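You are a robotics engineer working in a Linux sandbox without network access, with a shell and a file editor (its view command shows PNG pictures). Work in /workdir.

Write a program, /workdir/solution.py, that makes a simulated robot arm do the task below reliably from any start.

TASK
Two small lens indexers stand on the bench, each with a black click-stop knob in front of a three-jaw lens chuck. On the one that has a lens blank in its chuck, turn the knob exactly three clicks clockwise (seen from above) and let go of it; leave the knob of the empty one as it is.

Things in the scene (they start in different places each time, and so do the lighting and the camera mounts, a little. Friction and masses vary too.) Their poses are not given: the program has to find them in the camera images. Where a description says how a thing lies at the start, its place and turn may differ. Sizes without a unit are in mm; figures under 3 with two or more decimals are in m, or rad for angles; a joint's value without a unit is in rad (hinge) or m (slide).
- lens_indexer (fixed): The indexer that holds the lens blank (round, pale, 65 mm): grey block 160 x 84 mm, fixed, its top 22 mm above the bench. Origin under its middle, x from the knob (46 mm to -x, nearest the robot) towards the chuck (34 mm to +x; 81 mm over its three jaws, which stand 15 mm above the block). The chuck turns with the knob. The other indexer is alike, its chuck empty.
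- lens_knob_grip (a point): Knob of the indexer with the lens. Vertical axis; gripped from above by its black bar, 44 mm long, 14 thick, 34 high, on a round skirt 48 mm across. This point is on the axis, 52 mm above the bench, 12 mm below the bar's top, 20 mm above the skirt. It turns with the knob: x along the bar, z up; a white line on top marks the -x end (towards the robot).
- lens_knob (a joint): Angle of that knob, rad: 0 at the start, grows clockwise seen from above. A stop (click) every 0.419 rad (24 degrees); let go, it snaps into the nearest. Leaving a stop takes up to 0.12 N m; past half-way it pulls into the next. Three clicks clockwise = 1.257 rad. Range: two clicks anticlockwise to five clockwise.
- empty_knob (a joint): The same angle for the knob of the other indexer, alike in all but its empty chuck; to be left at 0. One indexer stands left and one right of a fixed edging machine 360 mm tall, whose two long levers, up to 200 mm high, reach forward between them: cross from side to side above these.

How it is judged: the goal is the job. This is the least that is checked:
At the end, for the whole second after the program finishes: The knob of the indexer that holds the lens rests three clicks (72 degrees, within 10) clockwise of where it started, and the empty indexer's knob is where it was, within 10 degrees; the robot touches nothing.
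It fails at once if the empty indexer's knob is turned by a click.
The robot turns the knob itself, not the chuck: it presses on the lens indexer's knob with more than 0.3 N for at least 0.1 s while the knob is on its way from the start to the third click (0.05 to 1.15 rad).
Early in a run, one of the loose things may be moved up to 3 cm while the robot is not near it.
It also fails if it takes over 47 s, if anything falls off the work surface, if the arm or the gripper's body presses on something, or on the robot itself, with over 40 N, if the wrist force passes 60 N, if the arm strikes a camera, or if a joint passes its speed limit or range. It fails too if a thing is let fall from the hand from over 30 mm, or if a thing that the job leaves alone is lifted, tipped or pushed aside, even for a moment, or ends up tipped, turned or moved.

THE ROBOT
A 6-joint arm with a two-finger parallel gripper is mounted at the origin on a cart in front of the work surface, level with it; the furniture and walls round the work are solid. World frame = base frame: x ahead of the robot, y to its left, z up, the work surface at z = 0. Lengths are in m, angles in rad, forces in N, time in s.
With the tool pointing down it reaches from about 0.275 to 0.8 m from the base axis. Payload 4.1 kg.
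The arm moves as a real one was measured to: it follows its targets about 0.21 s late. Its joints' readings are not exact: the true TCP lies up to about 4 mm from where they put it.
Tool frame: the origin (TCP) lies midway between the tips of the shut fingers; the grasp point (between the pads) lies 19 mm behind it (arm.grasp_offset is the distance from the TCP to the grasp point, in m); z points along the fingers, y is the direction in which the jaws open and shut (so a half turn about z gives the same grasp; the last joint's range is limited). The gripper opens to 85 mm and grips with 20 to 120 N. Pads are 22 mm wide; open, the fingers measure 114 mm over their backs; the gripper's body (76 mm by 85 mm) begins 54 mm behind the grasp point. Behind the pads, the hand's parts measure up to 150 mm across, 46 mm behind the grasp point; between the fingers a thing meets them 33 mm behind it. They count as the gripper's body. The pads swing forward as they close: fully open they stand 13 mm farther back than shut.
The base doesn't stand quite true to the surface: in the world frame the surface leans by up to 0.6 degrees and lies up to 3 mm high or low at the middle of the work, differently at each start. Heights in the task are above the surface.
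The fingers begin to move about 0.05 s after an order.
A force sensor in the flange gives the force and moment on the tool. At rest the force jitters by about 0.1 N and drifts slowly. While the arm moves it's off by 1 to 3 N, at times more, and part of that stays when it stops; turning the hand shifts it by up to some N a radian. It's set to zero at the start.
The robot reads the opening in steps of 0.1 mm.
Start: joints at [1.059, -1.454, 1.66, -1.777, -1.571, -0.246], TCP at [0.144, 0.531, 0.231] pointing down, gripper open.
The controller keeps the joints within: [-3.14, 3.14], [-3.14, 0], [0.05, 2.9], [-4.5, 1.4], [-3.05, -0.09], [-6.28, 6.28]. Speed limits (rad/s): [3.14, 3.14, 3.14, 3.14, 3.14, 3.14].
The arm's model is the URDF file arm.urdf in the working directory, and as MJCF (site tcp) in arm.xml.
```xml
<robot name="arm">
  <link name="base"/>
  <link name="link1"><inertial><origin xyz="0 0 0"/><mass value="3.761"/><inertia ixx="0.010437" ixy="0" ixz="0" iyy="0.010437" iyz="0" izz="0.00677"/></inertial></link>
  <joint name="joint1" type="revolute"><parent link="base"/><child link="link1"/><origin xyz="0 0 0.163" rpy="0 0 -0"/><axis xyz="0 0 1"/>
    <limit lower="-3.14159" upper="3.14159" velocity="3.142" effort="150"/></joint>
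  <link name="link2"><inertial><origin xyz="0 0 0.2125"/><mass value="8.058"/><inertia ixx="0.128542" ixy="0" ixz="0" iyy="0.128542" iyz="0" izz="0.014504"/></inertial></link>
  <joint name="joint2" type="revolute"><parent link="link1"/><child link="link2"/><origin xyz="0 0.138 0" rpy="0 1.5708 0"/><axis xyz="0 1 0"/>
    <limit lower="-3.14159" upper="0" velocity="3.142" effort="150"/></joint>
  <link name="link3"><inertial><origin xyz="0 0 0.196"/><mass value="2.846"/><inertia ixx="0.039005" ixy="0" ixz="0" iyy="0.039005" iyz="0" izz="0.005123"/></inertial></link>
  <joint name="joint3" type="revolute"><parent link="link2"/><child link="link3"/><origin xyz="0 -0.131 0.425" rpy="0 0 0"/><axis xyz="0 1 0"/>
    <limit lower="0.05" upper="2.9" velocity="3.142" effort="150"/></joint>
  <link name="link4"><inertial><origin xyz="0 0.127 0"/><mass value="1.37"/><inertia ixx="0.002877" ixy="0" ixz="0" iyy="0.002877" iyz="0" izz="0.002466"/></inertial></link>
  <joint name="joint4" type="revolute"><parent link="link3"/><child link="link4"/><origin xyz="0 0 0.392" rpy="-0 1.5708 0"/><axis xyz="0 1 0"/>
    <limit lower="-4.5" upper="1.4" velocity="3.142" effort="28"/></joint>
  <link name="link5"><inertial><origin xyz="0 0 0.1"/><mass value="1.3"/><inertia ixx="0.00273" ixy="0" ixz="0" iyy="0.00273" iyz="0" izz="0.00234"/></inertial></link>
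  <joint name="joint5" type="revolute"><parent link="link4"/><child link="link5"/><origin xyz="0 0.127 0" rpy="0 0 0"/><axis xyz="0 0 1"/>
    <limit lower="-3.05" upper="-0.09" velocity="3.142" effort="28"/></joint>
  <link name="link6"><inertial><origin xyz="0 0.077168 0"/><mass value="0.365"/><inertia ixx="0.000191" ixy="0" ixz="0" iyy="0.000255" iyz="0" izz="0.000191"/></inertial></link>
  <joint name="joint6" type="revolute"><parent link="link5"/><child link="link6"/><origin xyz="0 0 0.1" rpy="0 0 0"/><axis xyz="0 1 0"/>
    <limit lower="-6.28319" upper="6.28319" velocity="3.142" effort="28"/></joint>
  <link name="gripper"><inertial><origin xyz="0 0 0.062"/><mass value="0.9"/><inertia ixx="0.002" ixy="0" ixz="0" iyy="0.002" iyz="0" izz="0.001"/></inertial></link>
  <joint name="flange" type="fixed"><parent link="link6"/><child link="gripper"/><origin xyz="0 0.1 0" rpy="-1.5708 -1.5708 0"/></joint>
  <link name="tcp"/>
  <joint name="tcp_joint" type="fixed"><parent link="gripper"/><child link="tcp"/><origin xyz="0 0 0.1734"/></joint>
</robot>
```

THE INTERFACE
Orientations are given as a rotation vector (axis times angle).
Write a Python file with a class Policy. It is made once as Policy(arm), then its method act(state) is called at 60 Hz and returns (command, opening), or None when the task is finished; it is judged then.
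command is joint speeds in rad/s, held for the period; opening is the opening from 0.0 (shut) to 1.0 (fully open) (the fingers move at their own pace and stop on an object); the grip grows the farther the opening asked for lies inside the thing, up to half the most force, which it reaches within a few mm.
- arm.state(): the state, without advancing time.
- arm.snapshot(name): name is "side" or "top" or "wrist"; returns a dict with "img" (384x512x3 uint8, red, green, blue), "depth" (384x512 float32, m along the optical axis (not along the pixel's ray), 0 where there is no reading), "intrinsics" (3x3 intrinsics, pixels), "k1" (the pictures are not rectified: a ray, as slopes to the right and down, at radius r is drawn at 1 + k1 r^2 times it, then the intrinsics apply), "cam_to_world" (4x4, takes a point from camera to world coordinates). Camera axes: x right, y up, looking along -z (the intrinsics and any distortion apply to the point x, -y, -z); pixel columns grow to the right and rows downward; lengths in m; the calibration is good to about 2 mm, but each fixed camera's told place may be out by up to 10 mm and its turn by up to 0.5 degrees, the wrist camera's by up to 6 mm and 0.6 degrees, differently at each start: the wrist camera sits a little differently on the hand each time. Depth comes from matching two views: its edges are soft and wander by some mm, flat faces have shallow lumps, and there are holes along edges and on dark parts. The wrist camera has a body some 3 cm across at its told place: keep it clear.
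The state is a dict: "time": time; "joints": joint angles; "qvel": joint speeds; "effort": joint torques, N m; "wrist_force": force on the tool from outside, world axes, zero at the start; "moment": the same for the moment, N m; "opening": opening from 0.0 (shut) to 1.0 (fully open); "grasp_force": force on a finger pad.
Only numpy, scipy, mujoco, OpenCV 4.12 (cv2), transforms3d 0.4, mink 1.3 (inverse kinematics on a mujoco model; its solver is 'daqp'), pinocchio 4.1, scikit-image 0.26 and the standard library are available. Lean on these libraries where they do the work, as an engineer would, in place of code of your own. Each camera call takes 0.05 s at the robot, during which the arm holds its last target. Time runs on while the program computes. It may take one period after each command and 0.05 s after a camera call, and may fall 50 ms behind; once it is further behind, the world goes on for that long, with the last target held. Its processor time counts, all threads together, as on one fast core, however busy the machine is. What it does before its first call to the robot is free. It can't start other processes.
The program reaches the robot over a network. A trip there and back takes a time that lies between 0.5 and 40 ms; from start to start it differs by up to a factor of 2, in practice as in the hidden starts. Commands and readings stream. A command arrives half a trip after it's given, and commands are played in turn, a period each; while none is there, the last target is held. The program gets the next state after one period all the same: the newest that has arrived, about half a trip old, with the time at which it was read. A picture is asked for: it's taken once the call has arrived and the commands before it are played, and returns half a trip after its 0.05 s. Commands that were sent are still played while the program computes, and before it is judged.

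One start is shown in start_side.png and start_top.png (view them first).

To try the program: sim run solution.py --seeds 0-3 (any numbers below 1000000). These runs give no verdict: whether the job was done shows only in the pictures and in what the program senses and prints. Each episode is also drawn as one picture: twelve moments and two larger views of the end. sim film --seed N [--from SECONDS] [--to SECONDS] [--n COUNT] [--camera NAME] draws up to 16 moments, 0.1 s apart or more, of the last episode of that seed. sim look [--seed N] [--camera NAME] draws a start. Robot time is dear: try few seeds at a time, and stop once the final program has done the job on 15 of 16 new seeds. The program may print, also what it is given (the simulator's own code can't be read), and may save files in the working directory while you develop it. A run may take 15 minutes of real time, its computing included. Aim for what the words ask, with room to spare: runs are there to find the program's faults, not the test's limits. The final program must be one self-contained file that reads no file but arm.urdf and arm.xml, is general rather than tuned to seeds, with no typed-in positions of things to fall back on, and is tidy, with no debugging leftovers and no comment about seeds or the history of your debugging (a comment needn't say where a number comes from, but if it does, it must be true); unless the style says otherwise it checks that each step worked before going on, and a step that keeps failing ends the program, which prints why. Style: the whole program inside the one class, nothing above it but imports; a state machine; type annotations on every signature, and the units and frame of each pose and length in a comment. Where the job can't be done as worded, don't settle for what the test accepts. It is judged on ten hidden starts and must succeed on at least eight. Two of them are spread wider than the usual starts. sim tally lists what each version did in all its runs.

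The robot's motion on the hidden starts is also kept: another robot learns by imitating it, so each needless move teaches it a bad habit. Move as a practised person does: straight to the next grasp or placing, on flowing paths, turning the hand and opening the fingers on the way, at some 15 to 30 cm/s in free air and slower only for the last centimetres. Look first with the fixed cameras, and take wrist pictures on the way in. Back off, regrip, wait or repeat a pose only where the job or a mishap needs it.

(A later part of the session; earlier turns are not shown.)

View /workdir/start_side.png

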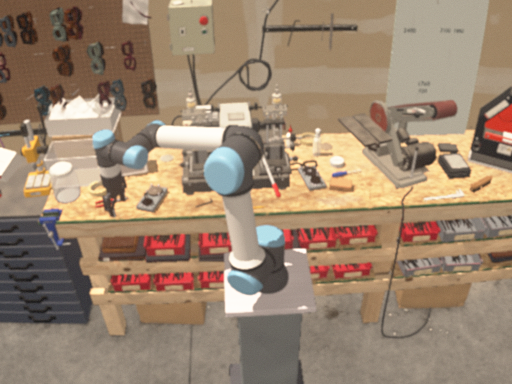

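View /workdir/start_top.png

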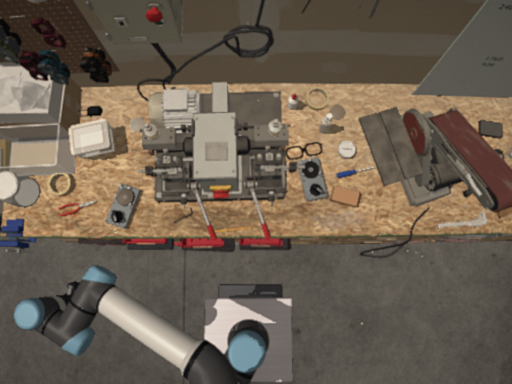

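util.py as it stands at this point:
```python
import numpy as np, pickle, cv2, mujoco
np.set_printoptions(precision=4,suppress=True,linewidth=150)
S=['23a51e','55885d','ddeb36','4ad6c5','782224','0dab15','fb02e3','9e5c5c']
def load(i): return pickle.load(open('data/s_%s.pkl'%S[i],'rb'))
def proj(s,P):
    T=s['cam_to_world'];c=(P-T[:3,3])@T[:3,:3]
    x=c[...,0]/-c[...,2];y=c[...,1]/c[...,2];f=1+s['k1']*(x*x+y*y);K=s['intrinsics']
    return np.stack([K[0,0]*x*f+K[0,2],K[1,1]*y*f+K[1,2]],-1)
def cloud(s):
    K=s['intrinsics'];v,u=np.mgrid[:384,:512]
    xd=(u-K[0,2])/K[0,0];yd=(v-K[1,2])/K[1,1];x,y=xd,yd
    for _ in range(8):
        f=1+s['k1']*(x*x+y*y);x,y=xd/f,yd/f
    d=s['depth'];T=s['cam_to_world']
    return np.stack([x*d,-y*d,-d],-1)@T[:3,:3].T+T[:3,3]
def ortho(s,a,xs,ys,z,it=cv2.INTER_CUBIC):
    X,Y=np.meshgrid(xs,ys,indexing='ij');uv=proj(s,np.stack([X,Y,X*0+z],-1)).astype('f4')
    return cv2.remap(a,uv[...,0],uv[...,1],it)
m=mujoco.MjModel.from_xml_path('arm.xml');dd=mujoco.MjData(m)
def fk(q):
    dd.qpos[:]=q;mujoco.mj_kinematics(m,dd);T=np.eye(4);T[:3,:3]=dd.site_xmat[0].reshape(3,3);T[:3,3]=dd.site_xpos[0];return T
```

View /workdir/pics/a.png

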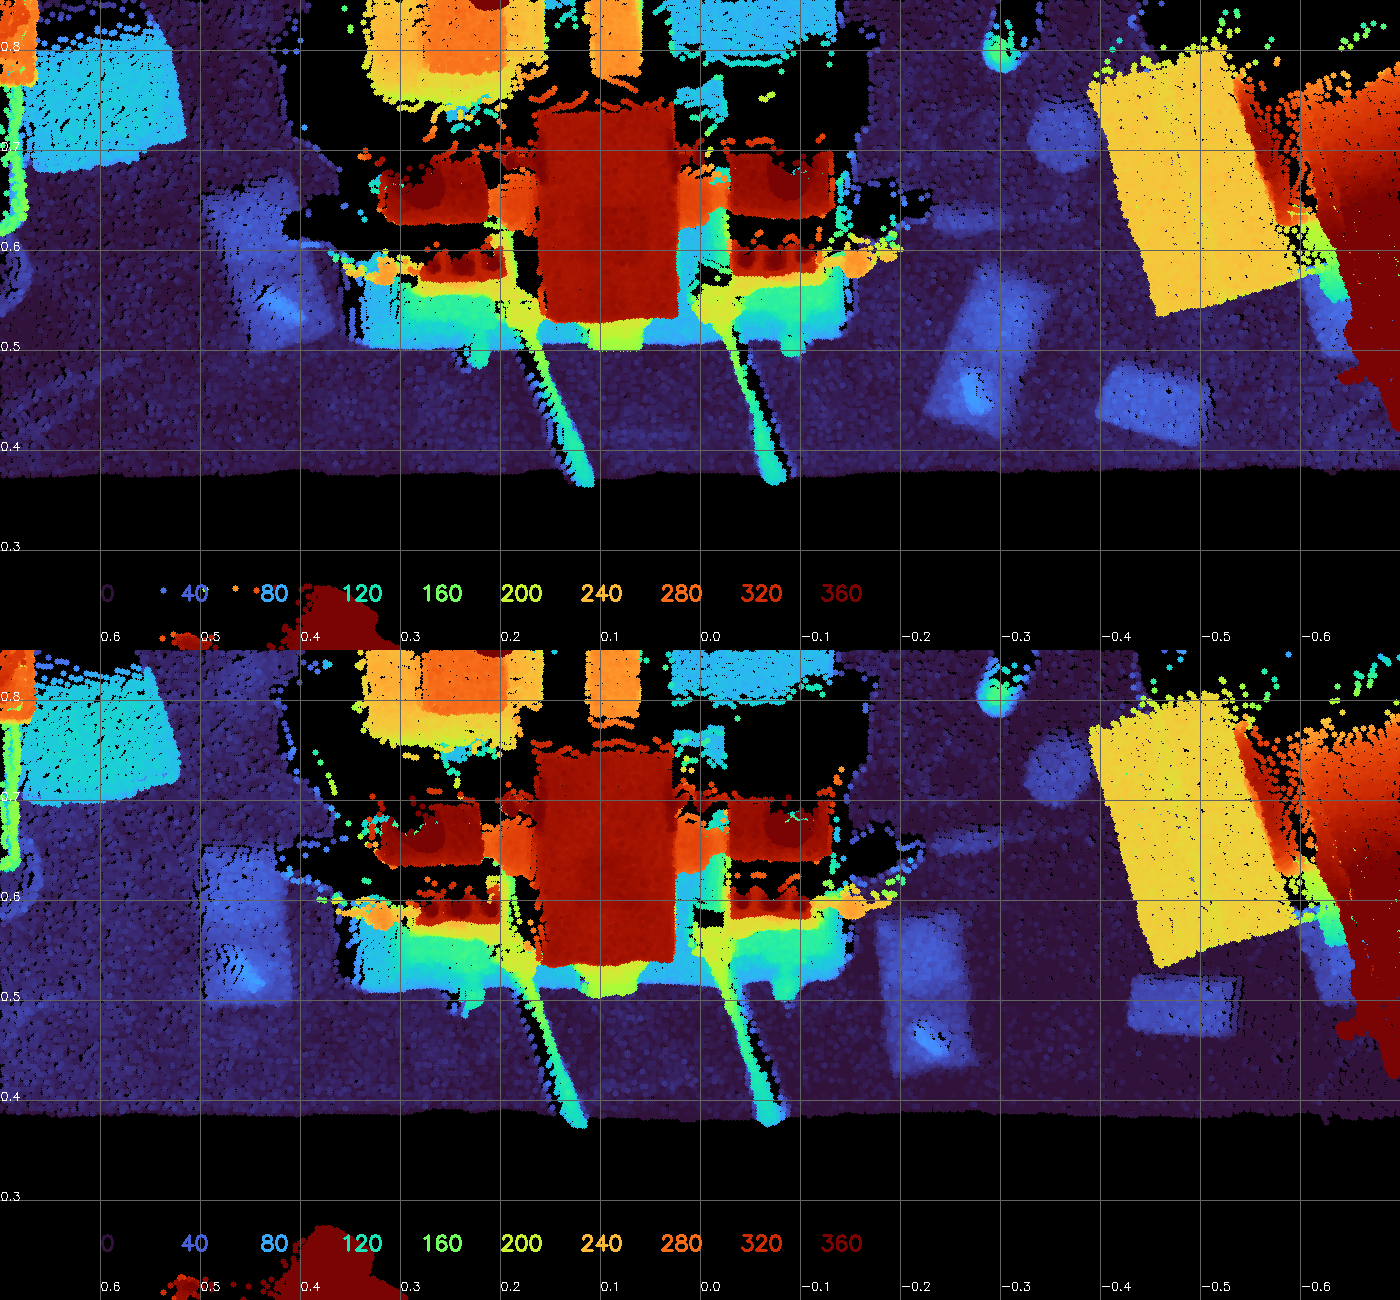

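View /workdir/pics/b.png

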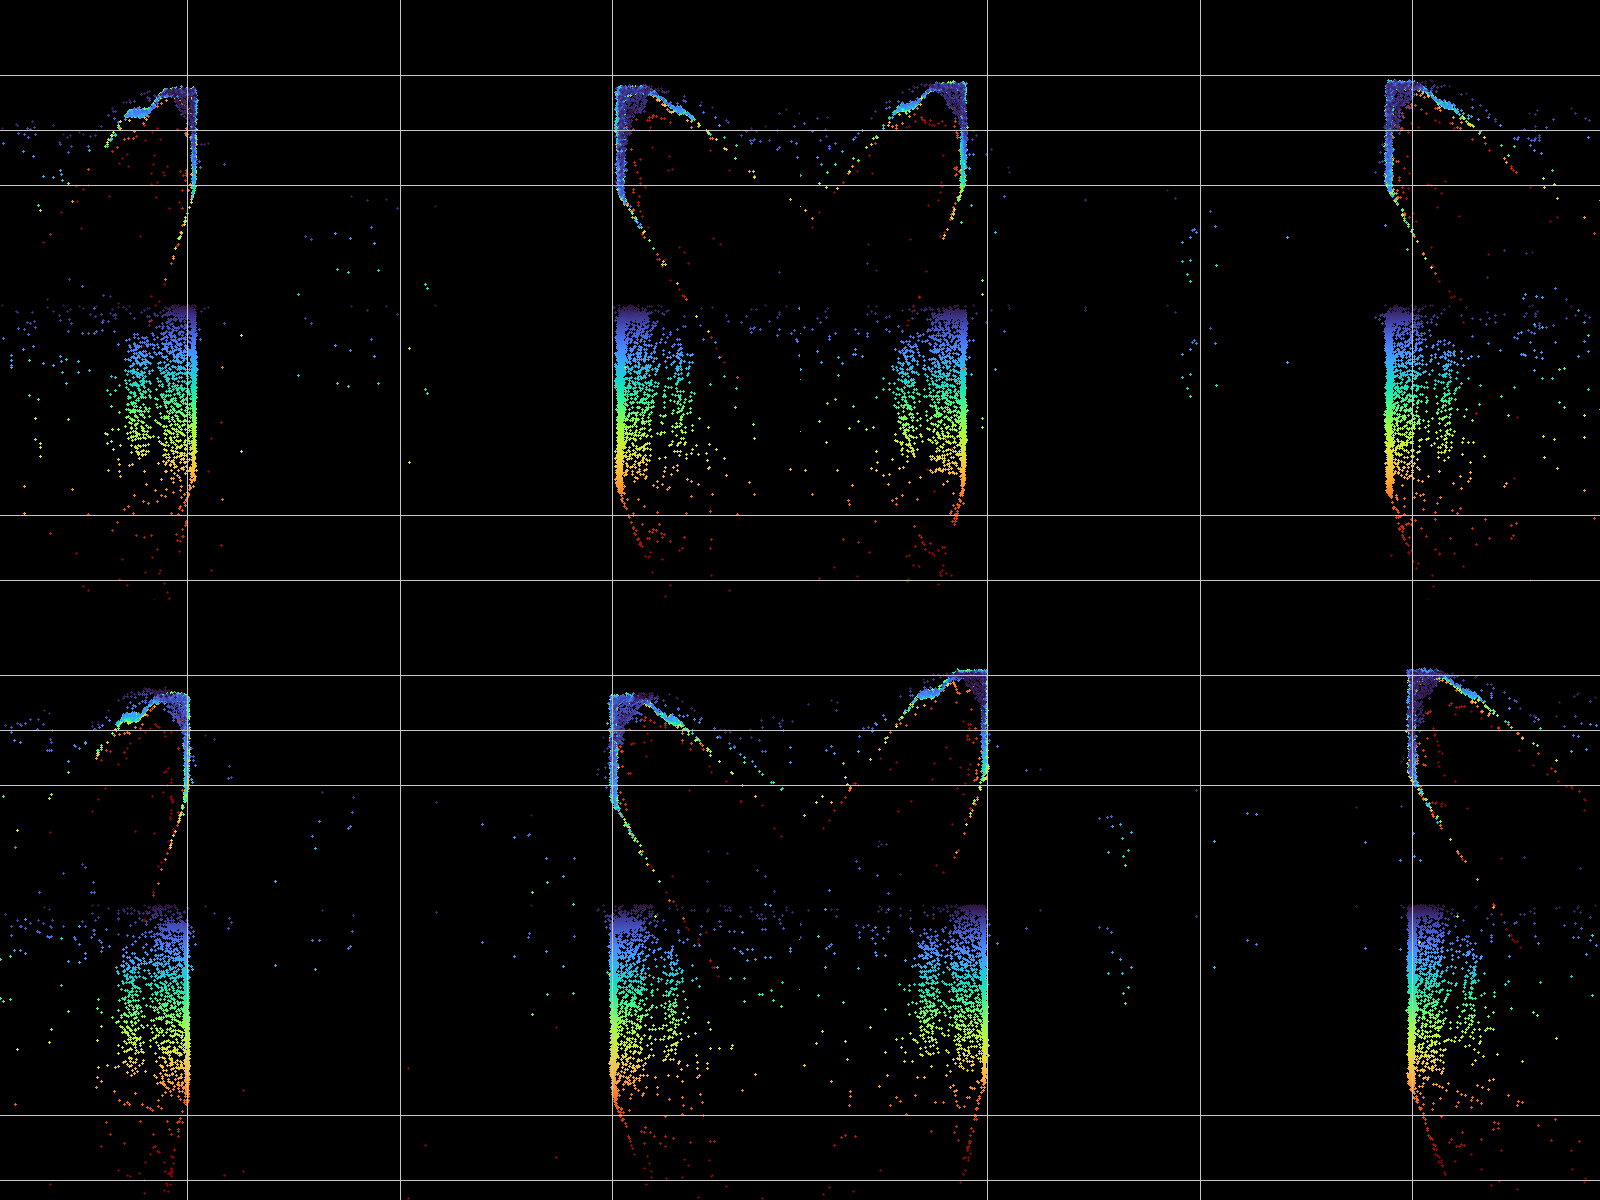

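```bash
cd /workdir; cat > solution.py <<'E'
from enum import Enum, auto
from typing import Any, NamedTuple, Optional

import cv2
import mink
import mujoco
import numpy as np
from scipy.spatial import cKDTree


class Policy:
    """Turns the knob of the indexer that holds the lens three clicks clockwise.

    Units: m, rad, s, N. Frames: "world" is the robot's base frame, "tool" has its origin at
    the TCP. The hand always points down, so a pose is (x, y, z, yaw) of the TCP in the world,
    yaw being the heading of the tool's x axis, anticlockwise seen from above. The target
    pose is a sum of smooth strokes that may overlap, so corrections blend into the motion.
    """

    class Phase(Enum):
        SURVEY = auto()
        APPROACH = auto()
        AIM = auto()
        DESCEND = auto()
        GRIP = auto()
        TURN = auto()
        RELEASE = auto()
        CHECK = auto()
        FINISHED = auto()

    class Stroke(NamedTuple):
        shift: np.ndarray  # change of pose (m, m, m, rad), world
        start: float       # s, on the command clock
        duration: float    # s
        ramp: float        # s spent speeding up, and again slowing down

    DT = 1 / 60  # s
    LAG = 0.25   # s from a command until the arm is seen to have followed it

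    # The indexer, m. Offsets are along its own x axis, heights above the bench.
    BLOCK_LENGTH, BLOCK_WIDTH, BLOCK_TOP = 0.160, 0.084, 0.022
    KNOB_OFFSET, CHUCK_OFFSET = -0.046, 0.034
    LENS_RADIUS, CHUCK_TOP = 0.0325, 0.037
    SKIRT_RADIUS, SKIRT_TOP = 0.024, 0.032
    BAR_LENGTH, BAR_WIDTH, BAR_TOP = 0.044, 0.014, 0.064
    CLICK = np.radians(24)  # rad
    CLICKS = 3

    # The hand, m, tool frame.
    FULL_GAP, READY_GAP, GRIP_GAP = 0.085, 0.046, 0.011  # between the pads
    PAD_WIDTH = 0.022
    GRIP_DEPTH = 0.022    # TCP below the bar's top while gripping
    HOVER_HEIGHT = 0.035  # TCP above the bar's top before and after

    CRUISE_SPEED = 0.28  # m/s
    YAW_SPEED = 1.4      # rad/s
    CELL = 0.004         # m, of the height map

    def __init__(self, arm: Any) -> None:
        self.arm = arm
        self.model = mujoco.MjModel.from_xml_path("arm.xml")
        self.measured = mink.Configuration(self.model)
        self.commanded = mink.Configuration(self.model)
        self.task = mink.FrameTask("tcp", "site", position_cost=1.0, orientation_cost=0.3)
        self.limits = [mink.ConfigurationLimit(self.model),
                       mink.VelocityLimit(self.model, {f"joint{i}": 2.6 for i in range(1, 7)})]
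        self.templates = [(yaw, *self.indexer_template(yaw)) for yaw in np.radians(np.arange(-90, 90, 5))]

    def indexer_template(self, yaw: float) -> tuple[np.ndarray, np.ndarray]:
        """Heights (m above the bench) of an indexer turned by yaw (rad, world), and their mask."""
        axis = np.arange(-26, 27) * self.CELL
        x, y = np.meshgrid(axis, axis, indexing="ij")
        along, across = x * np.cos(yaw) + y * np.sin(yaw), y * np.cos(yaw) - x * np.sin(yaw)
        outside = np.maximum(abs(along) - self.BLOCK_LENGTH / 2, abs(across) - self.BLOCK_WIDTH / 2)
        from_knob = np.hypot(along - self.KNOB_OFFSET, across)
        heights = np.where(outside < 0, self.BLOCK_TOP, 0.0)
        heights[np.hypot(along - self.CHUCK_OFFSET, across) < self.LENS_RADIUS] = self.CHUCK_TOP
        heights[from_knob < self.SKIRT_RADIUS] = self.SKIRT_TOP
        heights[from_knob < self.BAR_WIDTH] = (self.SKIRT_TOP + self.BAR_TOP) / 2
        return cv2.GaussianBlur(heights.astype(np.float32), (0, 0), 1.0), (outside < 0.014).astype(np.float32)
E
cat > a.py <<'E'
from util import *
import time,solution
from skimage.feature import peak_local_max
p=solution.Policy(None);C=p.CELL
o=[]
for i in range(8):
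    s=dict(load(i)['top']);s['depth']=cv2.medianBlur(s['depth'],3);t=time.process_time()
    P=cloud(s);ok=(s['depth']>0)&(P[...,0]>.3)&(np.hypot(P[...,0],P[...,1])<.9);P=P[ok];g=s['img'].mean(2)[ok]
    A=np.c_[P[:,:2],np.ones(len(P))];pl=np.zeros(3)
    for tol in (.04,.02,.01,.006,.006):
        k=abs(P[:,2]-A@pl)<tol;pl=np.linalg.lstsq(A[k],P[k,2],rcond=None)[0]
    h=P[:,2]-A@pl
    org=np.array([.3,-.9]);ij=((P[:,:2]-org)/C+.5).astype(int);sh=(151,451)
    k=(h>-.03)
    H=np.zeros(sh,'f4');W=H.copy();np.add.at(H,tuple(ij[k].T),np.clip(h[k],0,.06));np.add.at(W,tuple(ij[k].T),1)
    H=cv2.GaussianBlur(H,(0,0),.7)/np.maximum(cv2.GaussianBlur(W,(0,0),.7),1e-6)
    E=np.stack([np.sqrt(np.maximum(cv2.matchTemplate(H,T,cv2.TM_SQDIFF,mask=M),0)/M.sum()) for y,T,M in p.templates])
    B=E.min(0);pk=peak_local_max(-B,min_distance=20,num_peaks=4,exclude_border=False)
    print(i,pl,time.process_time()-t)
    for a in pk:
        yaw=p.templates[E[:,a[0],a[1]].argmin()][0];c=org+(a+26)*C;u=np.array([np.cos(yaw),np.sin(yaw)])
        r=np.linalg.norm(P[:,:2]-c-u*.034,axis=1);rk=np.linalg.norm(P[:,:2]-c+u*.046,axis=1)
        l=(P[:,:2]-c)@u;w=(P[:,:2]-c)@[-u[1],u[0]]
        blk=(abs(l)<.075)&(abs(w)<.037)&(r>.04)&(rk>.028)&(h<.05)
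        bar=(rk<.03)&(h>.045)&(h<.08);b=P[bar,:2]
        ang=np.nan
        if len(b)>3: v=np.linalg.eigh(np.cov(b.T))[1][:,1];ang=(np.degrees(np.arctan2(v[1],v[0])-yaw)+90)%180-90
        print('   %.1f'%(B[tuple(a)]*1000),c-u*.046,round(np.degrees(yaw)),'ratio %.2f'%(np.median(g[(r>.012)&(r<.028)&(h<.05)])/np.median(g[blk])),len(b),round(ang,1),b.mean(0) if len(b) else '')
E
OMP_NUM_THREADS=1 python a.py 2>/dev/null
```

```text
0 [-0.0006  0.0056  0.0074] 0.18146753799999998
   3.9 [ 0.4943 -0.2976] -35 ratio 0.67 49 44.1 [ 0.4912 -0.2933]
   6.1 [0.5587 0.46  ] -10 ratio 0.23 56 44.4 [0.5543 0.4579]
   14.3 [ 0.4808 -0.4957] 20 ratio 1.01 0 nan 
   16.8 [ 0.6463 -0.4434] 25 ratio 1.07 0 nan 
1 [-0.01    0.0054  0.0022] 0.17818630699999993
   3.8 [0.4395 0.3955] 45 ratio 0.78 53 33.6 [0.4363 0.392 ]
   4.4 [ 0.4667 -0.308 ] -10 ratio 0.26 57 37.9 [ 0.4645 -0.3099]
   14.2 [ 0.4561 -0.4964] 75 ratio 1.01 0 nan 
   15.3 [ 0.6528 -0.4197] 20 ratio 1.44 0 nan 
2 [ 0.0052  0.0101 -0.0001] 0.17140951199999999
   4.8 [ 0.4622 -0.228 ] 5 ratio 0.69 40 46.3 [ 0.4595 -0.2278]
   6.6 [0.5302 0.456 ] 5 ratio 0.20 46 30.9 [0.5253 0.4528]
   14.1 [ 0.488 -0.438] -90 ratio 0.99 0 nan 
   16.3 [ 0.728  -0.3307] -80 ratio 0.92 0 nan 
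3 [ 0.0077 -0.0034 -0.0004] 0.16844495000000004
   4.3 [0.4756 0.4121] 15 ratio 0.68 57 30.6 [0.4731 0.4125]
   4.8 [ 0.4982 -0.36  ] 5 ratio 0.24 55 32.0 [ 0.4939 -0.3605]
   14.0 [ 0.4441 -0.5524] 75 ratio 1.00 0 nan 
   16.0 [ 0.6516 -0.4399] 15 ratio 1.40 0 nan 
4 [-0.0101 -0.001   0.0027] 0.167594099
   3.8 [ 0.4836 -0.2801] -15 ratio 0.61 51 32.6 [ 0.4834 -0.2805]
   4.8 [0.4302 0.44  ] 5 ratio 0.19 51 35.5 [0.4308 0.4401]
   12.8 [ 0.424 -0.418] -90 ratio 1.00 0 nan 
   16.0 [ 0.6448 -0.4317] 20 ratio 1.16 0 nan 
5 [-0.001   0.0078 -0.0059] 0.16864786799999987
   3.8 [0.4516 0.4999] -15 ratio 0.73 51 33.7 [0.4503 0.4966]
   4.3 [ 0.4995 -0.2875] -45 ratio 0.21 43 37.6 [ 0.4965 -0.2889]
   15.3 [ 0.7081 -0.3316] -75 ratio 0.96 0 nan 
   19.0 [0.478 0.692] 0 ratio 0.94 0 nan 
6 [-0.0055 -0.0027  0.007 ] 0.16830979899999998
   4.0 [ 0.4568 -0.2763] -20 ratio 0.68 50 39.3 [ 0.4553 -0.2743]
   6.0 [0.5396 0.4201] 15 ratio 0.30 47 42.7 [0.5421 0.4167]
   12.3 [ 0.444 -0.406] -90 ratio 1.01 0 nan 
   15.9 [ 0.7161 -0.3316] -75 ratio 0.95 0 nan 
7 [ 0.0137  0.0093 -0.0053] 0.1712846320000001
   3.9 [0.4582 0.488 ] 5 ratio 0.65 54 42.1 [0.456  0.4824]
   5.3 [ 0.4583 -0.3754] 25 ratio 0.19 62 35.0 [ 0.4564 -0.3765]
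   14.6 [ 0.48 -0.47] -90 ratio 1.00 0 nan 
   15.9 [ 0.728  -0.3347] -80 ratio 0.95 0 nan
```

```bash
cd /workdir; cat > solution.py <<'E'
from enum import Enum, auto
from typing import Any, NamedTuple, Optional

import cv2
import mink
import mujoco
import numpy as np
from scipy.spatial import cKDTree
from skimage.feature import peak_local_max


class Policy:
    """Turns the knob of the indexer that holds the lens three clicks clockwise.

    Units: m, rad, s, N. Frames: "world" is the robot's base frame, "tool" has its origin at
    the TCP. The hand always points down, so a pose is (x, y, z, yaw) of the TCP in the world,
    yaw being the heading of the tool's x axis, anticlockwise seen from above. A "knob" is
    (x, y, z, yaw) of the middle of the bar's top in the world, yaw along the bar (either way).
    The target pose is a sum of smooth, overlapping strokes, so corrections blend into the motion.
    """

    class Phase(Enum):
        SURVEY = auto()
        APPROACH = auto()
        AIM = auto()
        DESCEND = auto()
        GRIP = auto()
        TURN = auto()
        RELEASE = auto()
        CHECK = auto()
        FINISHED = auto()

    class Stroke(NamedTuple):
        shift: np.ndarray  # change of pose (m, m, m, rad), world
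        start: float       # s, on the command clock
        duration: float    # s
        ramp: float        # s spent speeding up, and again slowing down

    DT = 1 / 60  # s
    LAG = 0.25   # s from a command until the arm is seen to have followed it

    # The indexer, m. Offsets are along its own x axis, heights above the bench.
    BLOCK_LENGTH, BLOCK_WIDTH, BLOCK_TOP = 0.160, 0.084, 0.022
    KNOB_OFFSET, CHUCK_OFFSET = -0.046, 0.034
    LENS_RADIUS, CHUCK_TOP = 0.0325, 0.037
    SKIRT_RADIUS, SKIRT_TOP = 0.024, 0.032
    BAR_LENGTH, BAR_WIDTH, BAR_TOP = 0.044, 0.014, 0.064
    CLICK = np.radians(24)  # rad
    CLICKS = 3

    # The hand, m, along the tool's axes.
    FULL_GAP, READY_GAP, GRIP_GAP = 0.085, 0.046, 0.011  # between the pads
    PAD_WIDTH = 0.022
    GRIP_DEPTH = 0.022    # TCP below the bar's top while gripping
    HOVER_HEIGHT = 0.035  # TCP above the bar's top before and after

    CRUISE_SPEED = 0.28  # m/s
    YAW_SPEED = 1.4      # rad/s
    CELL = 0.004         # m, side of a cell of the height map
    REACH = 0.9          # m from the base axis, the part of the bench that is mapped
    MAX_SETBACKS = 3

    def __init__(self, arm: Any) -> None:
        self.arm = arm
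        self.model = mujoco.MjModel.from_xml_path("arm.xml")
        self.commanded = mink.Configuration(self.model)
        self.task = mink.FrameTask("tcp", "site", position_cost=1.0, orientation_cost=0.3)
        self.limits = [mink.ConfigurationLimit(self.model),
                       mink.VelocityLimit(self.model, {f"joint{i}": 2.6 for i in range(1, 7)})]
        self.templates = [(yaw, *self.indexer_template(yaw)) for yaw in np.radians(np.arange(-90, 90, 5))]
        self.handlers = {
            self.Phase.SURVEY: self.survey, self.Phase.APPROACH: self.approach, self.Phase.AIM: self.aim,
            self.Phase.DESCEND: self.descend, self.Phase.GRIP: self.grip, self.Phase.TURN: self.turn,
            self.Phase.RELEASE: self.release, self.Phase.CHECK: self.check}

        self.phase = self.Phase.SURVEY
        self.clock = 0.0                   # s of commands sent
        self.due = 0.0                     # s on the clock, when the phase takes its next step
        self.setbacks = 0
        self.origin = np.zeros(4)          # pose to which the strokes are added
        self.strokes: list[Policy.Stroke] = []
        self.gap = self.FULL_GAP           # m asked for between the pads
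        self.camera_in_tool = np.eye(4)    # the wrist camera's told pose, tool frame, m
        self.camera_error = np.zeros(3)    # m, tool frame: where it sees a point minus where that is
        self.knob = np.zeros(4)            # latest estimate; its yaw is the one the hand takes
        self.final_yaw: Optional[float] = None  # rad, world: the bar's yaw when the job is done
        self.force_zero = np.zeros(3)      # N, world: the sensor's reading in free air

    def act(self, state: dict[str, Any]) -> Optional[tuple[np.ndarray, float]]:
        """One period: joint speeds (rad/s) and the opening (0 to 1), or None at the end."""
        self.handlers[self.phase](state)
        if self.phase is self.Phase.FINISHED:
            return None
        if self.phase is self.Phase.SURVEY:
            return np.zeros(6), 1.0
        self.clock += self.DT
        pose = self.pose_at(self.clock, self.strokes)
        self.task.set_target(mink.SE3.from_rotation_and_translation(
            mink.SO3.from_matrix(self.hand_rotation(pose[3])), pose[:3]))
        speeds = mink.solve_ik(self.commanded, [self.task], self.DT, "daqp", 1e-8, limits=self.limits)
        self.commanded.integrate_inplace(speeds, self.DT)
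        return speeds, self.gap / self.FULL_GAP

    # ---------------------------------------------------------------- phases

    def survey(self, state: dict[str, Any]) -> None:
        """Find the knob with the top camera, calibrate the wrist camera, and set off."""
        self.commanded.update(state["joints"])
        tool = self.commanded.get_transform_frame_to_world("tcp", "site").as_matrix()
        self.origin = np.append(tool[:3, 3], np.arctan2(tool[1, 0], tool[0, 0]))
        if not self.calibrate_wrist_camera(self.arm.snapshot("wrist"), tool):
            self.note_setback("the wrist camera does not show the finger pads")
            return
        points, brightness = self.map_bench(self.arm.snapshot("top"))
        knob = self.find_lens_knob(points, brightness)
        if knob is None:
            self.note_setback("the top camera does not show one indexer with a lens and one without")
            return
        self.knob = self.choose_grasp(knob, points)
        self.strokes = self.approach_strokes(self.knob)
        self.gap = self.READY_GAP
        self.enter(self.Phase.APPROACH, self.time_left() - 0.45)

    def approach(self, state: dict[str, Any]) -> None:
        """Take a first wrist picture on the way in and bend the path towards the knob."""
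        if self.clock < self.due:
            return
        seen = self.measure_knob(self.arm.snapshot("wrist"))
        if seen is not None:
            self.knob = seen
            self.move_to(self.over_knob(self.HOVER_HEIGHT), 0.55)
        self.enter(self.Phase.AIM, self.time_left())

    def aim(self, state: dict[str, Any]) -> None:
        """Measure the knob from close by and, if the fingers will clear the bar, go on down."""
        if self.clock < self.due:
            return
        seen = self.measure_knob(self.arm.snapshot("wrist"))
        if seen is None:
            self.due = self.clock + self.LAG
            self.note_setback("the wrist camera does not show the knob")
            return
        miss = np.linalg.norm(seen[:2] - self.knob[:2])
        self.knob = seen
        self.move_to(self.over_knob(self.HOVER_HEIGHT), max(0.45, 20 * miss))
        if miss > 0.012:
            self.due = self.clock + self.time_left()
            self.note_setback("the hand is not over the knob")
            return
        if self.final_yaw is None:
            self.final_yaw = seen[3] - self.CLICKS * self.CLICK
        self.force_zero = state["wrist_force"]
        self.move_to(self.over_knob(-self.GRIP_DEPTH), 0.9)
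        self.enter(self.Phase.DESCEND, self.time_left() + 0.1)

    def descend(self, state: dict[str, Any]) -> None:
        """Lower the open fingers round the bar, watching for a bump."""
        if self.load(state) > 15.0:
            self.back_off(state, "the fingers met something on the way down")
        elif self.clock >= self.due:
            self.force_zero = state["wrist_force"]
            self.enter(self.Phase.GRIP, 1.5)

    def grip(self, state: dict[str, Any]) -> None:
        """Close on the bar, the last millimetres gently, and start the turn once it is held."""
        speed = 0.10 if self.gap > self.BAR_WIDTH + 0.008 else 0.03  # m/s
        self.gap = max(self.GRIP_GAP, self.gap - speed * self.DT)
        on_bar = abs(state["opening"] * self.FULL_GAP - self.BAR_WIDTH) < 0.004
        if self.load(state) > 35.0:
            self.back_off(state, "the grip pushes the knob sideways")
        elif self.gap == self.GRIP_GAP and on_bar and state["grasp_force"] > 8.0:
            angle = self.final_yaw - self.knob[3]
            self.knob[3] = self.final_yaw
            self.add_stroke(np.array([0.0, 0.0, 0.0, angle]), 0.5 + abs(angle) / 1.0, 0.5)
            self.enter(self.Phase.TURN, self.time_left() + self.LAG)
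        elif self.clock >= self.due:
            self.back_off(state, "the fingers did not get hold of the bar")

    def turn(self, state: dict[str, Any]) -> None:
        """Turn the hand about the knob's axis."""
        if self.load(state) > 35.0:
            self.back_off(state, "the knob pushes the hand aside while it turns")
        elif self.clock >= self.due:
            self.gap = self.READY_GAP
            self.enter(self.Phase.RELEASE, 1.5)

    def release(self, state: dict[str, Any]) -> None:
        """Lift the hand as soon as the pads are clear of the bar."""
        if state["opening"] * self.FULL_GAP > self.BAR_WIDTH + 0.008:
            self.move_to(self.over_knob(self.HOVER_HEIGHT), 0.7)
            self.enter(self.Phase.CHECK, self.time_left() + self.LAG)
        elif self.clock >= self.due:
            self.finish("Giving up: the fingers do not open.")

    def check(self, state: dict[str, Any]) -> None:
        """See where the bar has come to rest; go down again if that is the wrong stop."""
        if self.clock < self.due:
            return
        seen = self.measure_knob(self.arm.snapshot("wrist"))
        if seen is None:
            self.due = self.clock + self.LAG
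            self.note_setback("the wrist camera does not show the knob after the turn")
            return
        turned = self.final_yaw + self.CLICKS * self.CLICK - seen[3]
        if round(turned / self.CLICK) == self.CLICKS:
            self.finish(f"Done: the knob rests {np.degrees(turned):.1f} degrees clockwise of its start.")
            return
        self.knob = seen
        self.move_to(self.over_knob(self.HOVER_HEIGHT), 0.8)
        self.enter(self.Phase.AIM, self.time_left())
        self.note_setback(f"the knob rests at {np.degrees(turned):.0f} degrees")

    def enter(self, phase: "Policy.Phase", wait: float) -> None:
        """Change phase; its next step (or its time-out) is due after wait, s."""
        self.phase, self.due = phase, self.clock + wait

    def finish(self, message: str) -> None:
        print(message)
        self.phase = self.Phase.FINISHED

    def note_setback(self, reason: str) -> None:
        """Count a failed step; one too many ends the program."""
        self.setbacks += 1
        if self.setbacks > self.MAX_SETBACKS:
            self.finish(f"Giving up: {reason}.")
        else:
            print(f"Trying again: {reason}.")

    def back_off(self, state: dict[str, Any], reason: str) -> None:
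        """Let go, rise above the bar and aim afresh."""
        self.origin, self.strokes = self.pose_at(self.clock, self.strokes), []
        self.knob[3] = self.origin[3]
        self.gap = self.READY_GAP
        self.move_to(self.over_knob(self.HOVER_HEIGHT), 0.8)
        self.enter(self.Phase.AIM, self.time_left() + self.LAG)
        self.note_setback(reason)

    def load(self, state: dict[str, Any]) -> float:
        """Size of the outside force on the hand, N."""
        return float(np.linalg.norm(state["wrist_force"] - self.force_zero))

    # ---------------------------------------------------------------- motion

    @staticmethod
    def hand_rotation(yaw: float) -> np.ndarray:
        """Tool axes in the world, for the hand pointing down at this yaw (rad)."""
        cos, sin = np.cos(yaw), np.sin(yaw)
        return np.array([[cos, sin, 0.0], [sin, -cos, 0.0], [0.0, 0.0, -1.0]])

    @staticmethod
    def progress(stroke: "Policy.Stroke", time: float) -> float:
        """Share (0 to 1) of a stroke that is done at a time (s); its speed has cosine ramps."""
        elapsed = min(max(time - stroke.start, 0.0), stroke.duration)
        from_end = min(elapsed, stroke.duration - elapsed)
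        if from_end < stroke.ramp:
            covered = (from_end - stroke.ramp / np.pi * np.sin(np.pi * from_end / stroke.ramp)) / 2
        else:
            covered = from_end - stroke.ramp / 2
        share = covered / (stroke.duration - stroke.ramp)
        return share if elapsed < stroke.duration / 2 else 1.0 - share

    def pose_at(self, time: float, strokes: list["Policy.Stroke"]) -> np.ndarray:
        """Target pose (m, rad, world) at a time (s) on the command clock."""
        return self.origin + sum(stroke.shift * self.progress(stroke, time) for stroke in strokes)

    def time_left(self) -> float:
        """Seconds until the last stroke ends."""
        return max(stroke.start + stroke.duration for stroke in self.strokes) - self.clock

    def add_stroke(self, shift: np.ndarray, duration: float, ramp: float) -> None:
        """Start a change of pose (m, rad, world) now; duration and ramp in s."""
        self.strokes.append(self.Stroke(shift, self.clock, duration, ramp))

    def move_to(self, pose: np.ndarray, duration: float) -> None:
        """Add the stroke of this duration (s) that makes the motion end at pose (m, rad, world)."""
        self.add_stroke(pose - self.pose_at(np.inf, self.strokes), duration, duration / 2)

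    def over_knob(self, height: float) -> np.ndarray:
        """Pose (m, rad, world) in line with the bar, the TCP this high (m) above its top."""
        return self.knob + [0.0, 0.0, height, 0.0]

    def approach_strokes(self, knob: np.ndarray) -> list["Policy.Stroke"]:
        """Level travel at the starting height, which is above the levers, that curves down to
        the hover pose over a knob (m, rad, world); the hand turns on the way."""
        shift = knob + [0.0, 0.0, self.HOVER_HEIGHT, 0.0] - self.origin
        ramp = 0.7  # s
        travel = ramp + max(np.linalg.norm(shift[:2]) / self.CRUISE_SPEED, abs(shift[3]) / self.YAW_SPEED, ramp)
        return [self.Stroke(shift * [1, 1, 0, 1], self.clock, travel, ramp),
                self.Stroke(shift * [0, 0, 1, 0], self.clock + travel - 0.8, 1.3, 0.6)]

    def choose_grasp(self, knob: np.ndarray, points: np.ndarray) -> np.ndarray:
        """Of the two ways to grip the bar, the nearer in yaw, unless the other gives the wrist
        camera room that it lacks. knob (m, rad) and the scene's points (m) are in the world."""
        tall = points[points[:, 2] > 0.08]
        cells = np.unique(np.round(tall / 0.01).astype(int), axis=0) * 0.01
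        near = self.nearest_yaw(knob[3], self.origin[3])
        options = [np.append(knob[:3], yaw) for yaw in (near, near - np.copysign(np.pi, near - self.origin[3]))]
        room = [min(self.camera_room(option, cells), 0.055) for option in options]
        return options[int(room[1] > room[0])]

    def camera_room(self, knob: np.ndarray, obstacles: np.ndarray) -> float:
        """Least distance (m) of the wrist camera from obstacles (m, world; solid below each
        point) over the whole job on this knob (m, rad, world)."""
        strokes = self.approach_strokes(knob)
        end = strokes[-1].start + strokes[-1].duration
        poses = [self.pose_at(time, strokes) for time in np.linspace(self.clock, end, 30)]
        poses += [knob + [0.0, 0.0, height, -angle] for height in (self.HOVER_HEIGHT, -self.GRIP_DEPTH)
                  for angle in np.linspace(0.0, self.CLICKS * self.CLICK, 6)]
        cameras = np.array([pose[:3] + self.hand_rotation(pose[3]) @ self.camera_in_tool[:3, 3] for pose in poses])
        offsets = cameras[:, None] - obstacles
        offsets[..., 2] = np.maximum(offsets[..., 2], 0.0)
        return float(np.linalg.norm(offsets, axis=2).min(initial=np.inf))

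    @staticmethod
    def nearest_yaw(yaw: float, reference: float) -> float:
        """The yaw (rad), give or take half turns, that lies nearest the reference (rad)."""
        return reference + (yaw - reference + np.pi / 2) % np.pi - np.pi / 2

    # ---------------------------------------------------------------- vision

    @staticmethod
    def unproject(shot: dict[str, Any], wanted: np.ndarray, camera: np.ndarray) -> tuple[np.ndarray, np.ndarray]:
        """Points (m) of the wanted pixels that have depth, in the frame in which the camera's
        pose (4x4, m) is given, and their brightness (0 to 255)."""
        depth = cv2.medianBlur(shot["depth"], 3)
        rows, columns = np.nonzero(wanted & (depth > 0))
        if len(rows) == 0:
            return np.zeros((0, 3)), np.zeros(0)
        pixels = np.column_stack([columns, rows]).astype(float)[:, None]
        slopes = cv2.undistortPoints(pixels, shot["intrinsics"], np.array([shot["k1"], 0, 0, 0]))[:, 0]
        rays = np.column_stack([slopes[:, 0], -slopes[:, 1], -np.ones(len(rows))])
        points = (rays * depth[rows, columns, None]) @ camera[:3, :3].T + camera[:3, 3]
        return points, cv2.cvtColor(shot["img"], cv2.COLOR_RGB2GRAY)[rows, columns].astype(float)

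    def calibrate_wrist_camera(self, shot: dict[str, Any], tool: np.ndarray) -> bool:
        """Learn the camera's sideways mounting error from where it sees the open pads.
        tool is the TCP's pose (4x4, m, world) in the picture."""
        self.camera_in_tool = np.linalg.inv(tool) @ shot["cam_to_world"]
        points, _ = self.unproject(shot, shot["depth"] < 0.2, self.camera_in_tool)
        points = points[(abs(points[:, 2] + 0.035) < 0.010) & (abs(points[:, 0]) < 0.025)]
        faces, edges = [], []  # m, tool frame: y of each pad's face, x of its edge nearest the camera
        for side in (1, -1):
            pad = points[abs(side * points[:, 1] - self.FULL_GAP / 2) < 0.014]
            if len(pad) < 100:
                return False
            x, outward = pad[:, 0], side * pad[:, 1]
            on_face = abs(np.percentile(x, 90) - x - 0.010) < 0.006
            face = np.median(outward[on_face])
            faces.append(side * face)
            edges.append(np.median(x[abs(outward - face - 0.003) < 0.0015]))
        self.camera_error = np.array([np.mean(edges) - self.PAD_WIDTH / 2, np.mean(faces), 0.0])
        return bool(np.linalg.norm(self.camera_error) < 0.012)

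    def map_bench(self, shot: dict[str, Any]) -> tuple[np.ndarray, np.ndarray]:
        """Points in reach ahead of the arm (m: world x, y, height above the bench), and their brightness."""
        points, brightness = self.unproject(shot, shot["depth"] > 0, shot["cam_to_world"])
        arm_front = self.commanded.data.xpos[:, 0].max() + 0.1
        keep = (points[:, 0] > arm_front) & (np.hypot(points[:, 0], points[:, 1]) < self.REACH) & (points[:, 2] > -0.05)
        points, brightness = points[keep], brightness[keep]
        basis, plane = np.column_stack([points[:, :2], np.ones(len(points))]), np.zeros(3)
        for tolerance in (0.04, 0.02, 0.01, 0.006, 0.006):
            on_bench = abs(points[:, 2] - basis @ plane) < tolerance
            plane = np.linalg.lstsq(basis[on_bench], points[on_bench, 2], rcond=None)[0]
        points[:, 2] -= basis @ plane
        return points, brightness

    def indexer_template(self, yaw: float) -> tuple[np.ndarray, np.ndarray]:
        """Heights (m above the bench) round an indexer turned by yaw (rad, world), and their mask."""
        axis = np.arange(-26, 27) * self.CELL
        x, y = np.meshgrid(axis, axis, indexing="ij")
        along, across = x * np.cos(yaw) + y * np.sin(yaw), y * np.cos(yaw) - x * np.sin(yaw)
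        outside = np.maximum(abs(along) - self.BLOCK_LENGTH / 2, abs(across) - self.BLOCK_WIDTH / 2)
        from_knob = np.hypot(along - self.KNOB_OFFSET, across)
        heights = np.where(outside < 0, self.BLOCK_TOP, 0.0)
        heights[np.hypot(along - self.CHUCK_OFFSET, across) < self.LENS_RADIUS] = self.CHUCK_TOP
        heights[from_knob < self.SKIRT_RADIUS] = self.SKIRT_TOP
        heights[from_knob < self.BAR_WIDTH] = (self.SKIRT_TOP + self.BAR_TOP) / 2
        return cv2.GaussianBlur(heights.astype(np.float32), (0, 0), 1.0), (outside < 0.014).astype(np.float32)

    def find_indexers(self, points: np.ndarray) -> list[tuple[np.ndarray, float]]:
        """Middle (x, y in m, world) and yaw (rad) of up to two indexers among the bench's points."""
        low = points[points[:, 2] < self.BAR_TOP + 0.015]
        corner = low[:, :2].min(axis=0)
        cells = tuple(np.round((low[:, :2] - corner) / self.CELL).astype(int).T)
        sums = np.zeros((cells[0].max() + 1, cells[1].max() + 1, 2), np.float32)
        np.add.at(sums, cells, np.column_stack([np.clip(low[:, 2], 0.0, self.BAR_TOP), np.ones(len(low))]))
        sums = cv2.GaussianBlur(sums, (0, 0), 0.7)
        heights = sums[..., 0] / np.maximum(sums[..., 1], 1e-6)
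        half = len(self.templates[0][1]) // 2
        heights = np.pad(heights, half)
        misfits = np.stack([cv2.matchTemplate(heights, template, cv2.TM_SQDIFF, mask=mask) / mask.sum()
                            for _, template, mask in self.templates])  # m^2
        best = misfits.min(axis=0)
        return [(corner + np.array([i, j]) * self.CELL, self.templates[misfits[:, i, j].argmin()][0])
                for i, j in peak_local_max(-best, min_distance=20, num_peaks=2, exclude_border=False)
                if best[i, j] < 0.011 ** 2]

    def find_lens_knob(self, points: np.ndarray, brightness: np.ndarray) -> Optional[np.ndarray]:
        """Rough knob (m, rad, world) of the indexer with the pale chuck; an empty chuck is black."""
        candidates = []
        for middle, yaw in self.find_indexers(points):
            along = np.array([np.cos(yaw), np.sin(yaw)])
            local = (points[:, :2] - middle) @ np.array([along, [-along[1], along[0]]]).T
            from_chuck = np.hypot(local[:, 0] - self.CHUCK_OFFSET, local[:, 1])
            from_knob = np.hypot(local[:, 0] - self.KNOB_OFFSET, local[:, 1])
            low = points[:, 2] < self.BAR_TOP + 0.015
            chuck = low & (from_chuck > 0.012) & (from_chuck < self.LENS_RADIUS - 0.004)
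            block = (low & (abs(local) < np.array([self.BLOCK_LENGTH, self.BLOCK_WIDTH]) / 2 - 0.005).all(axis=1)
                     & (from_chuck > self.LENS_RADIUS + 0.008) & (from_knob > self.SKIRT_RADIUS + 0.004))
            bar = low & (from_knob < self.SKIRT_RADIUS + 0.006) & (points[:, 2] > self.SKIRT_TOP + 0.013)
            if min(chuck.sum(), block.sum(), bar.sum()) >= 8:
                knob = np.array([*(middle + self.KNOB_OFFSET * along), self.BAR_TOP, self.long_axis(points[bar])])
                candidates.append((np.median(brightness[chuck]) / np.median(brightness[block]), knob))
        if len(candidates) < 2:
            return None
        (dark, _), (pale, knob) = sorted(candidates, key=lambda candidate: candidate[0])
        return knob if pale > 1.3 * dark else None

    @staticmethod
    def long_axis(points: np.ndarray) -> float:
        """Yaw (rad, world) of the direction in which points (m, world) spread most, seen from above."""
        direction = np.linalg.eigh(np.cov(points[:, :2].T))[1][:, 1]
        return float(np.arctan2(direction[1], direction[0]))

    def measure_knob(self, shot: dict[str, Any]) -> Optional[np.ndarray]:
        """The knob (m, rad, world) as a wrist picture shows it near the latest estimate."""
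        camera = shot["cam_to_world"].copy()
        camera[:3, 3] -= camera[:3, :3] @ self.camera_in_tool[:3, :3].T @ self.camera_error
        points, _ = self.unproject(shot, (shot["depth"] < 0.5) & (shot["depth"] > 0.16), camera)
        near = points[(np.linalg.norm(points[:, :2] - self.knob[:2], axis=1) < 0.05)
                      & (abs(points[:, 2] - self.knob[2]) < 0.014)]
        if len(near) < 80:
            return None
        top = np.median(near[:, 2])
        near = near[abs(near[:, 2] - top) < 0.003]
        return np.array([*near[:, :2].mean(axis=0), top, self.nearest_yaw(self.long_axis(near), self.knob[3])])
E
cat > wrap.py <<'E'

import pickle, time as _t, hashlib
_P=Policy
class _Arm:
    def __init__(s,a,log): s.a=a;s.log=log
    def snapshot(s,n):
        r=s.a.snapshot(n);s.log['shots'].append((n,s.p.phase.name,s.p.clock,s.p.knob.copy(),r));return r
class Policy(_P):
    def __init__(s,arm):
        s.log={'shots':[],'rows':[]};a=_Arm(arm,s.log);a.p=s;_P.__init__(s,a);s.ev=[]
    def measure_knob(s,shot):
        t=_t.process_time();r=_P.measure_knob(s,shot)
        s.ev.append('%s %s %.0fms'%(s.phase.name[:3],None if r is None else np.round(r*[1e3,1e3,1e3,57.296],1),1e3*(_t.process_time()-t)));return r
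    def act(s,st):
        r=_P.act(s,st)
        s.log['rows'].append(dict(st,phase=s.phase.name,clock=s.clock,qc=s.commanded.q.copy(),gap=s.gap))
        if r is None:
            s.log['err']=s.camera_error;s.log['cit']=s.camera_in_tool
            fn='data/r_%s.pkl'%hashlib.md5(s.log['shots'][1][4]['img'].tobytes()).hexdigest()[:6]
            pickle.dump(s.log,open(fn,'wb'));print(fn,'camerr',np.round(s.camera_error*1e3,1),'top',np.round(s.log['shots'][2][3]*[1e3,1e3,1e3,57.296]) if len(s.log['shots'])>2 else '');print(' | '.join(s.ev))
        return r
E
cat solution.py wrap.py > dev.py
cat > t.py <<'E'
from util import *
import solution,time
class A:
    def snapshot(s,n): return s.d[n]
for i in range(8):
    a=A();a.d=load(i);p=solution.Policy(a);t=time.process_time()
    cr=p.camera_room;rs=[]
    p.camera_room=lambda k,o:(rs.append(cr(k,o)),rs[-1])[1]
    p.act(a.d['state']);print(i,p.camera_error*1e3,p.knob*[1,1,1,57.3],np.array(rs),round(time.process_time()-t,2),p.time_left())
t=time.process_time()
for k in range(60):p.act(a.d['state'])
print((time.process_time()-t)/60)
E
OMP_NUM_THREADS=1 python t.py
```

```text
0 [-3.2905  1.3644  0.    ] [ 0.4913 -0.296   0.064  10.1575] [0.0826 0.1504] 0.26 4.385078154687356
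1 [-2.2182 -4.6705  0.    ] [ 0.4384  0.3933  0.064  77.0456] [0.0735 0.1119] 0.25 2.341988438200168
2 [-4.7296  0.0344  0.    ] [ 0.4609 -0.2292  0.064  45.1806] [0.0656 0.1519] 0.24 4.123031751127623
3 [ 0.1321 -0.406   0.    ] [ 0.4723  0.4112  0.064  45.5746] [0.0569 0.1263] 0.26 2.4297223762273816
4 [ 1.1608 -0.6065  0.    ] [ 0.4872 -0.2815  0.064  17.6188] [0.0745 0.1496] 0.24 4.331613846290947
5 [3.7325 0.685  0.    ] [ 0.4525  0.4981  0.064  17.3868] [0.117  0.1999] 0.24 2.2895668573436456
6 [-0.3509  1.1614  0.    ] [ 0.4561 -0.273   0.064  19.3332] [0.0851 0.1588] 0.24 4.261680939735039
7 [-0.1777 -2.4735  0.    ] [ 0.4565  0.4863  0.064  47.0882] [0.1281 0.1649] 0.25 2.3089977522244363
8.824239999999743e-05
```

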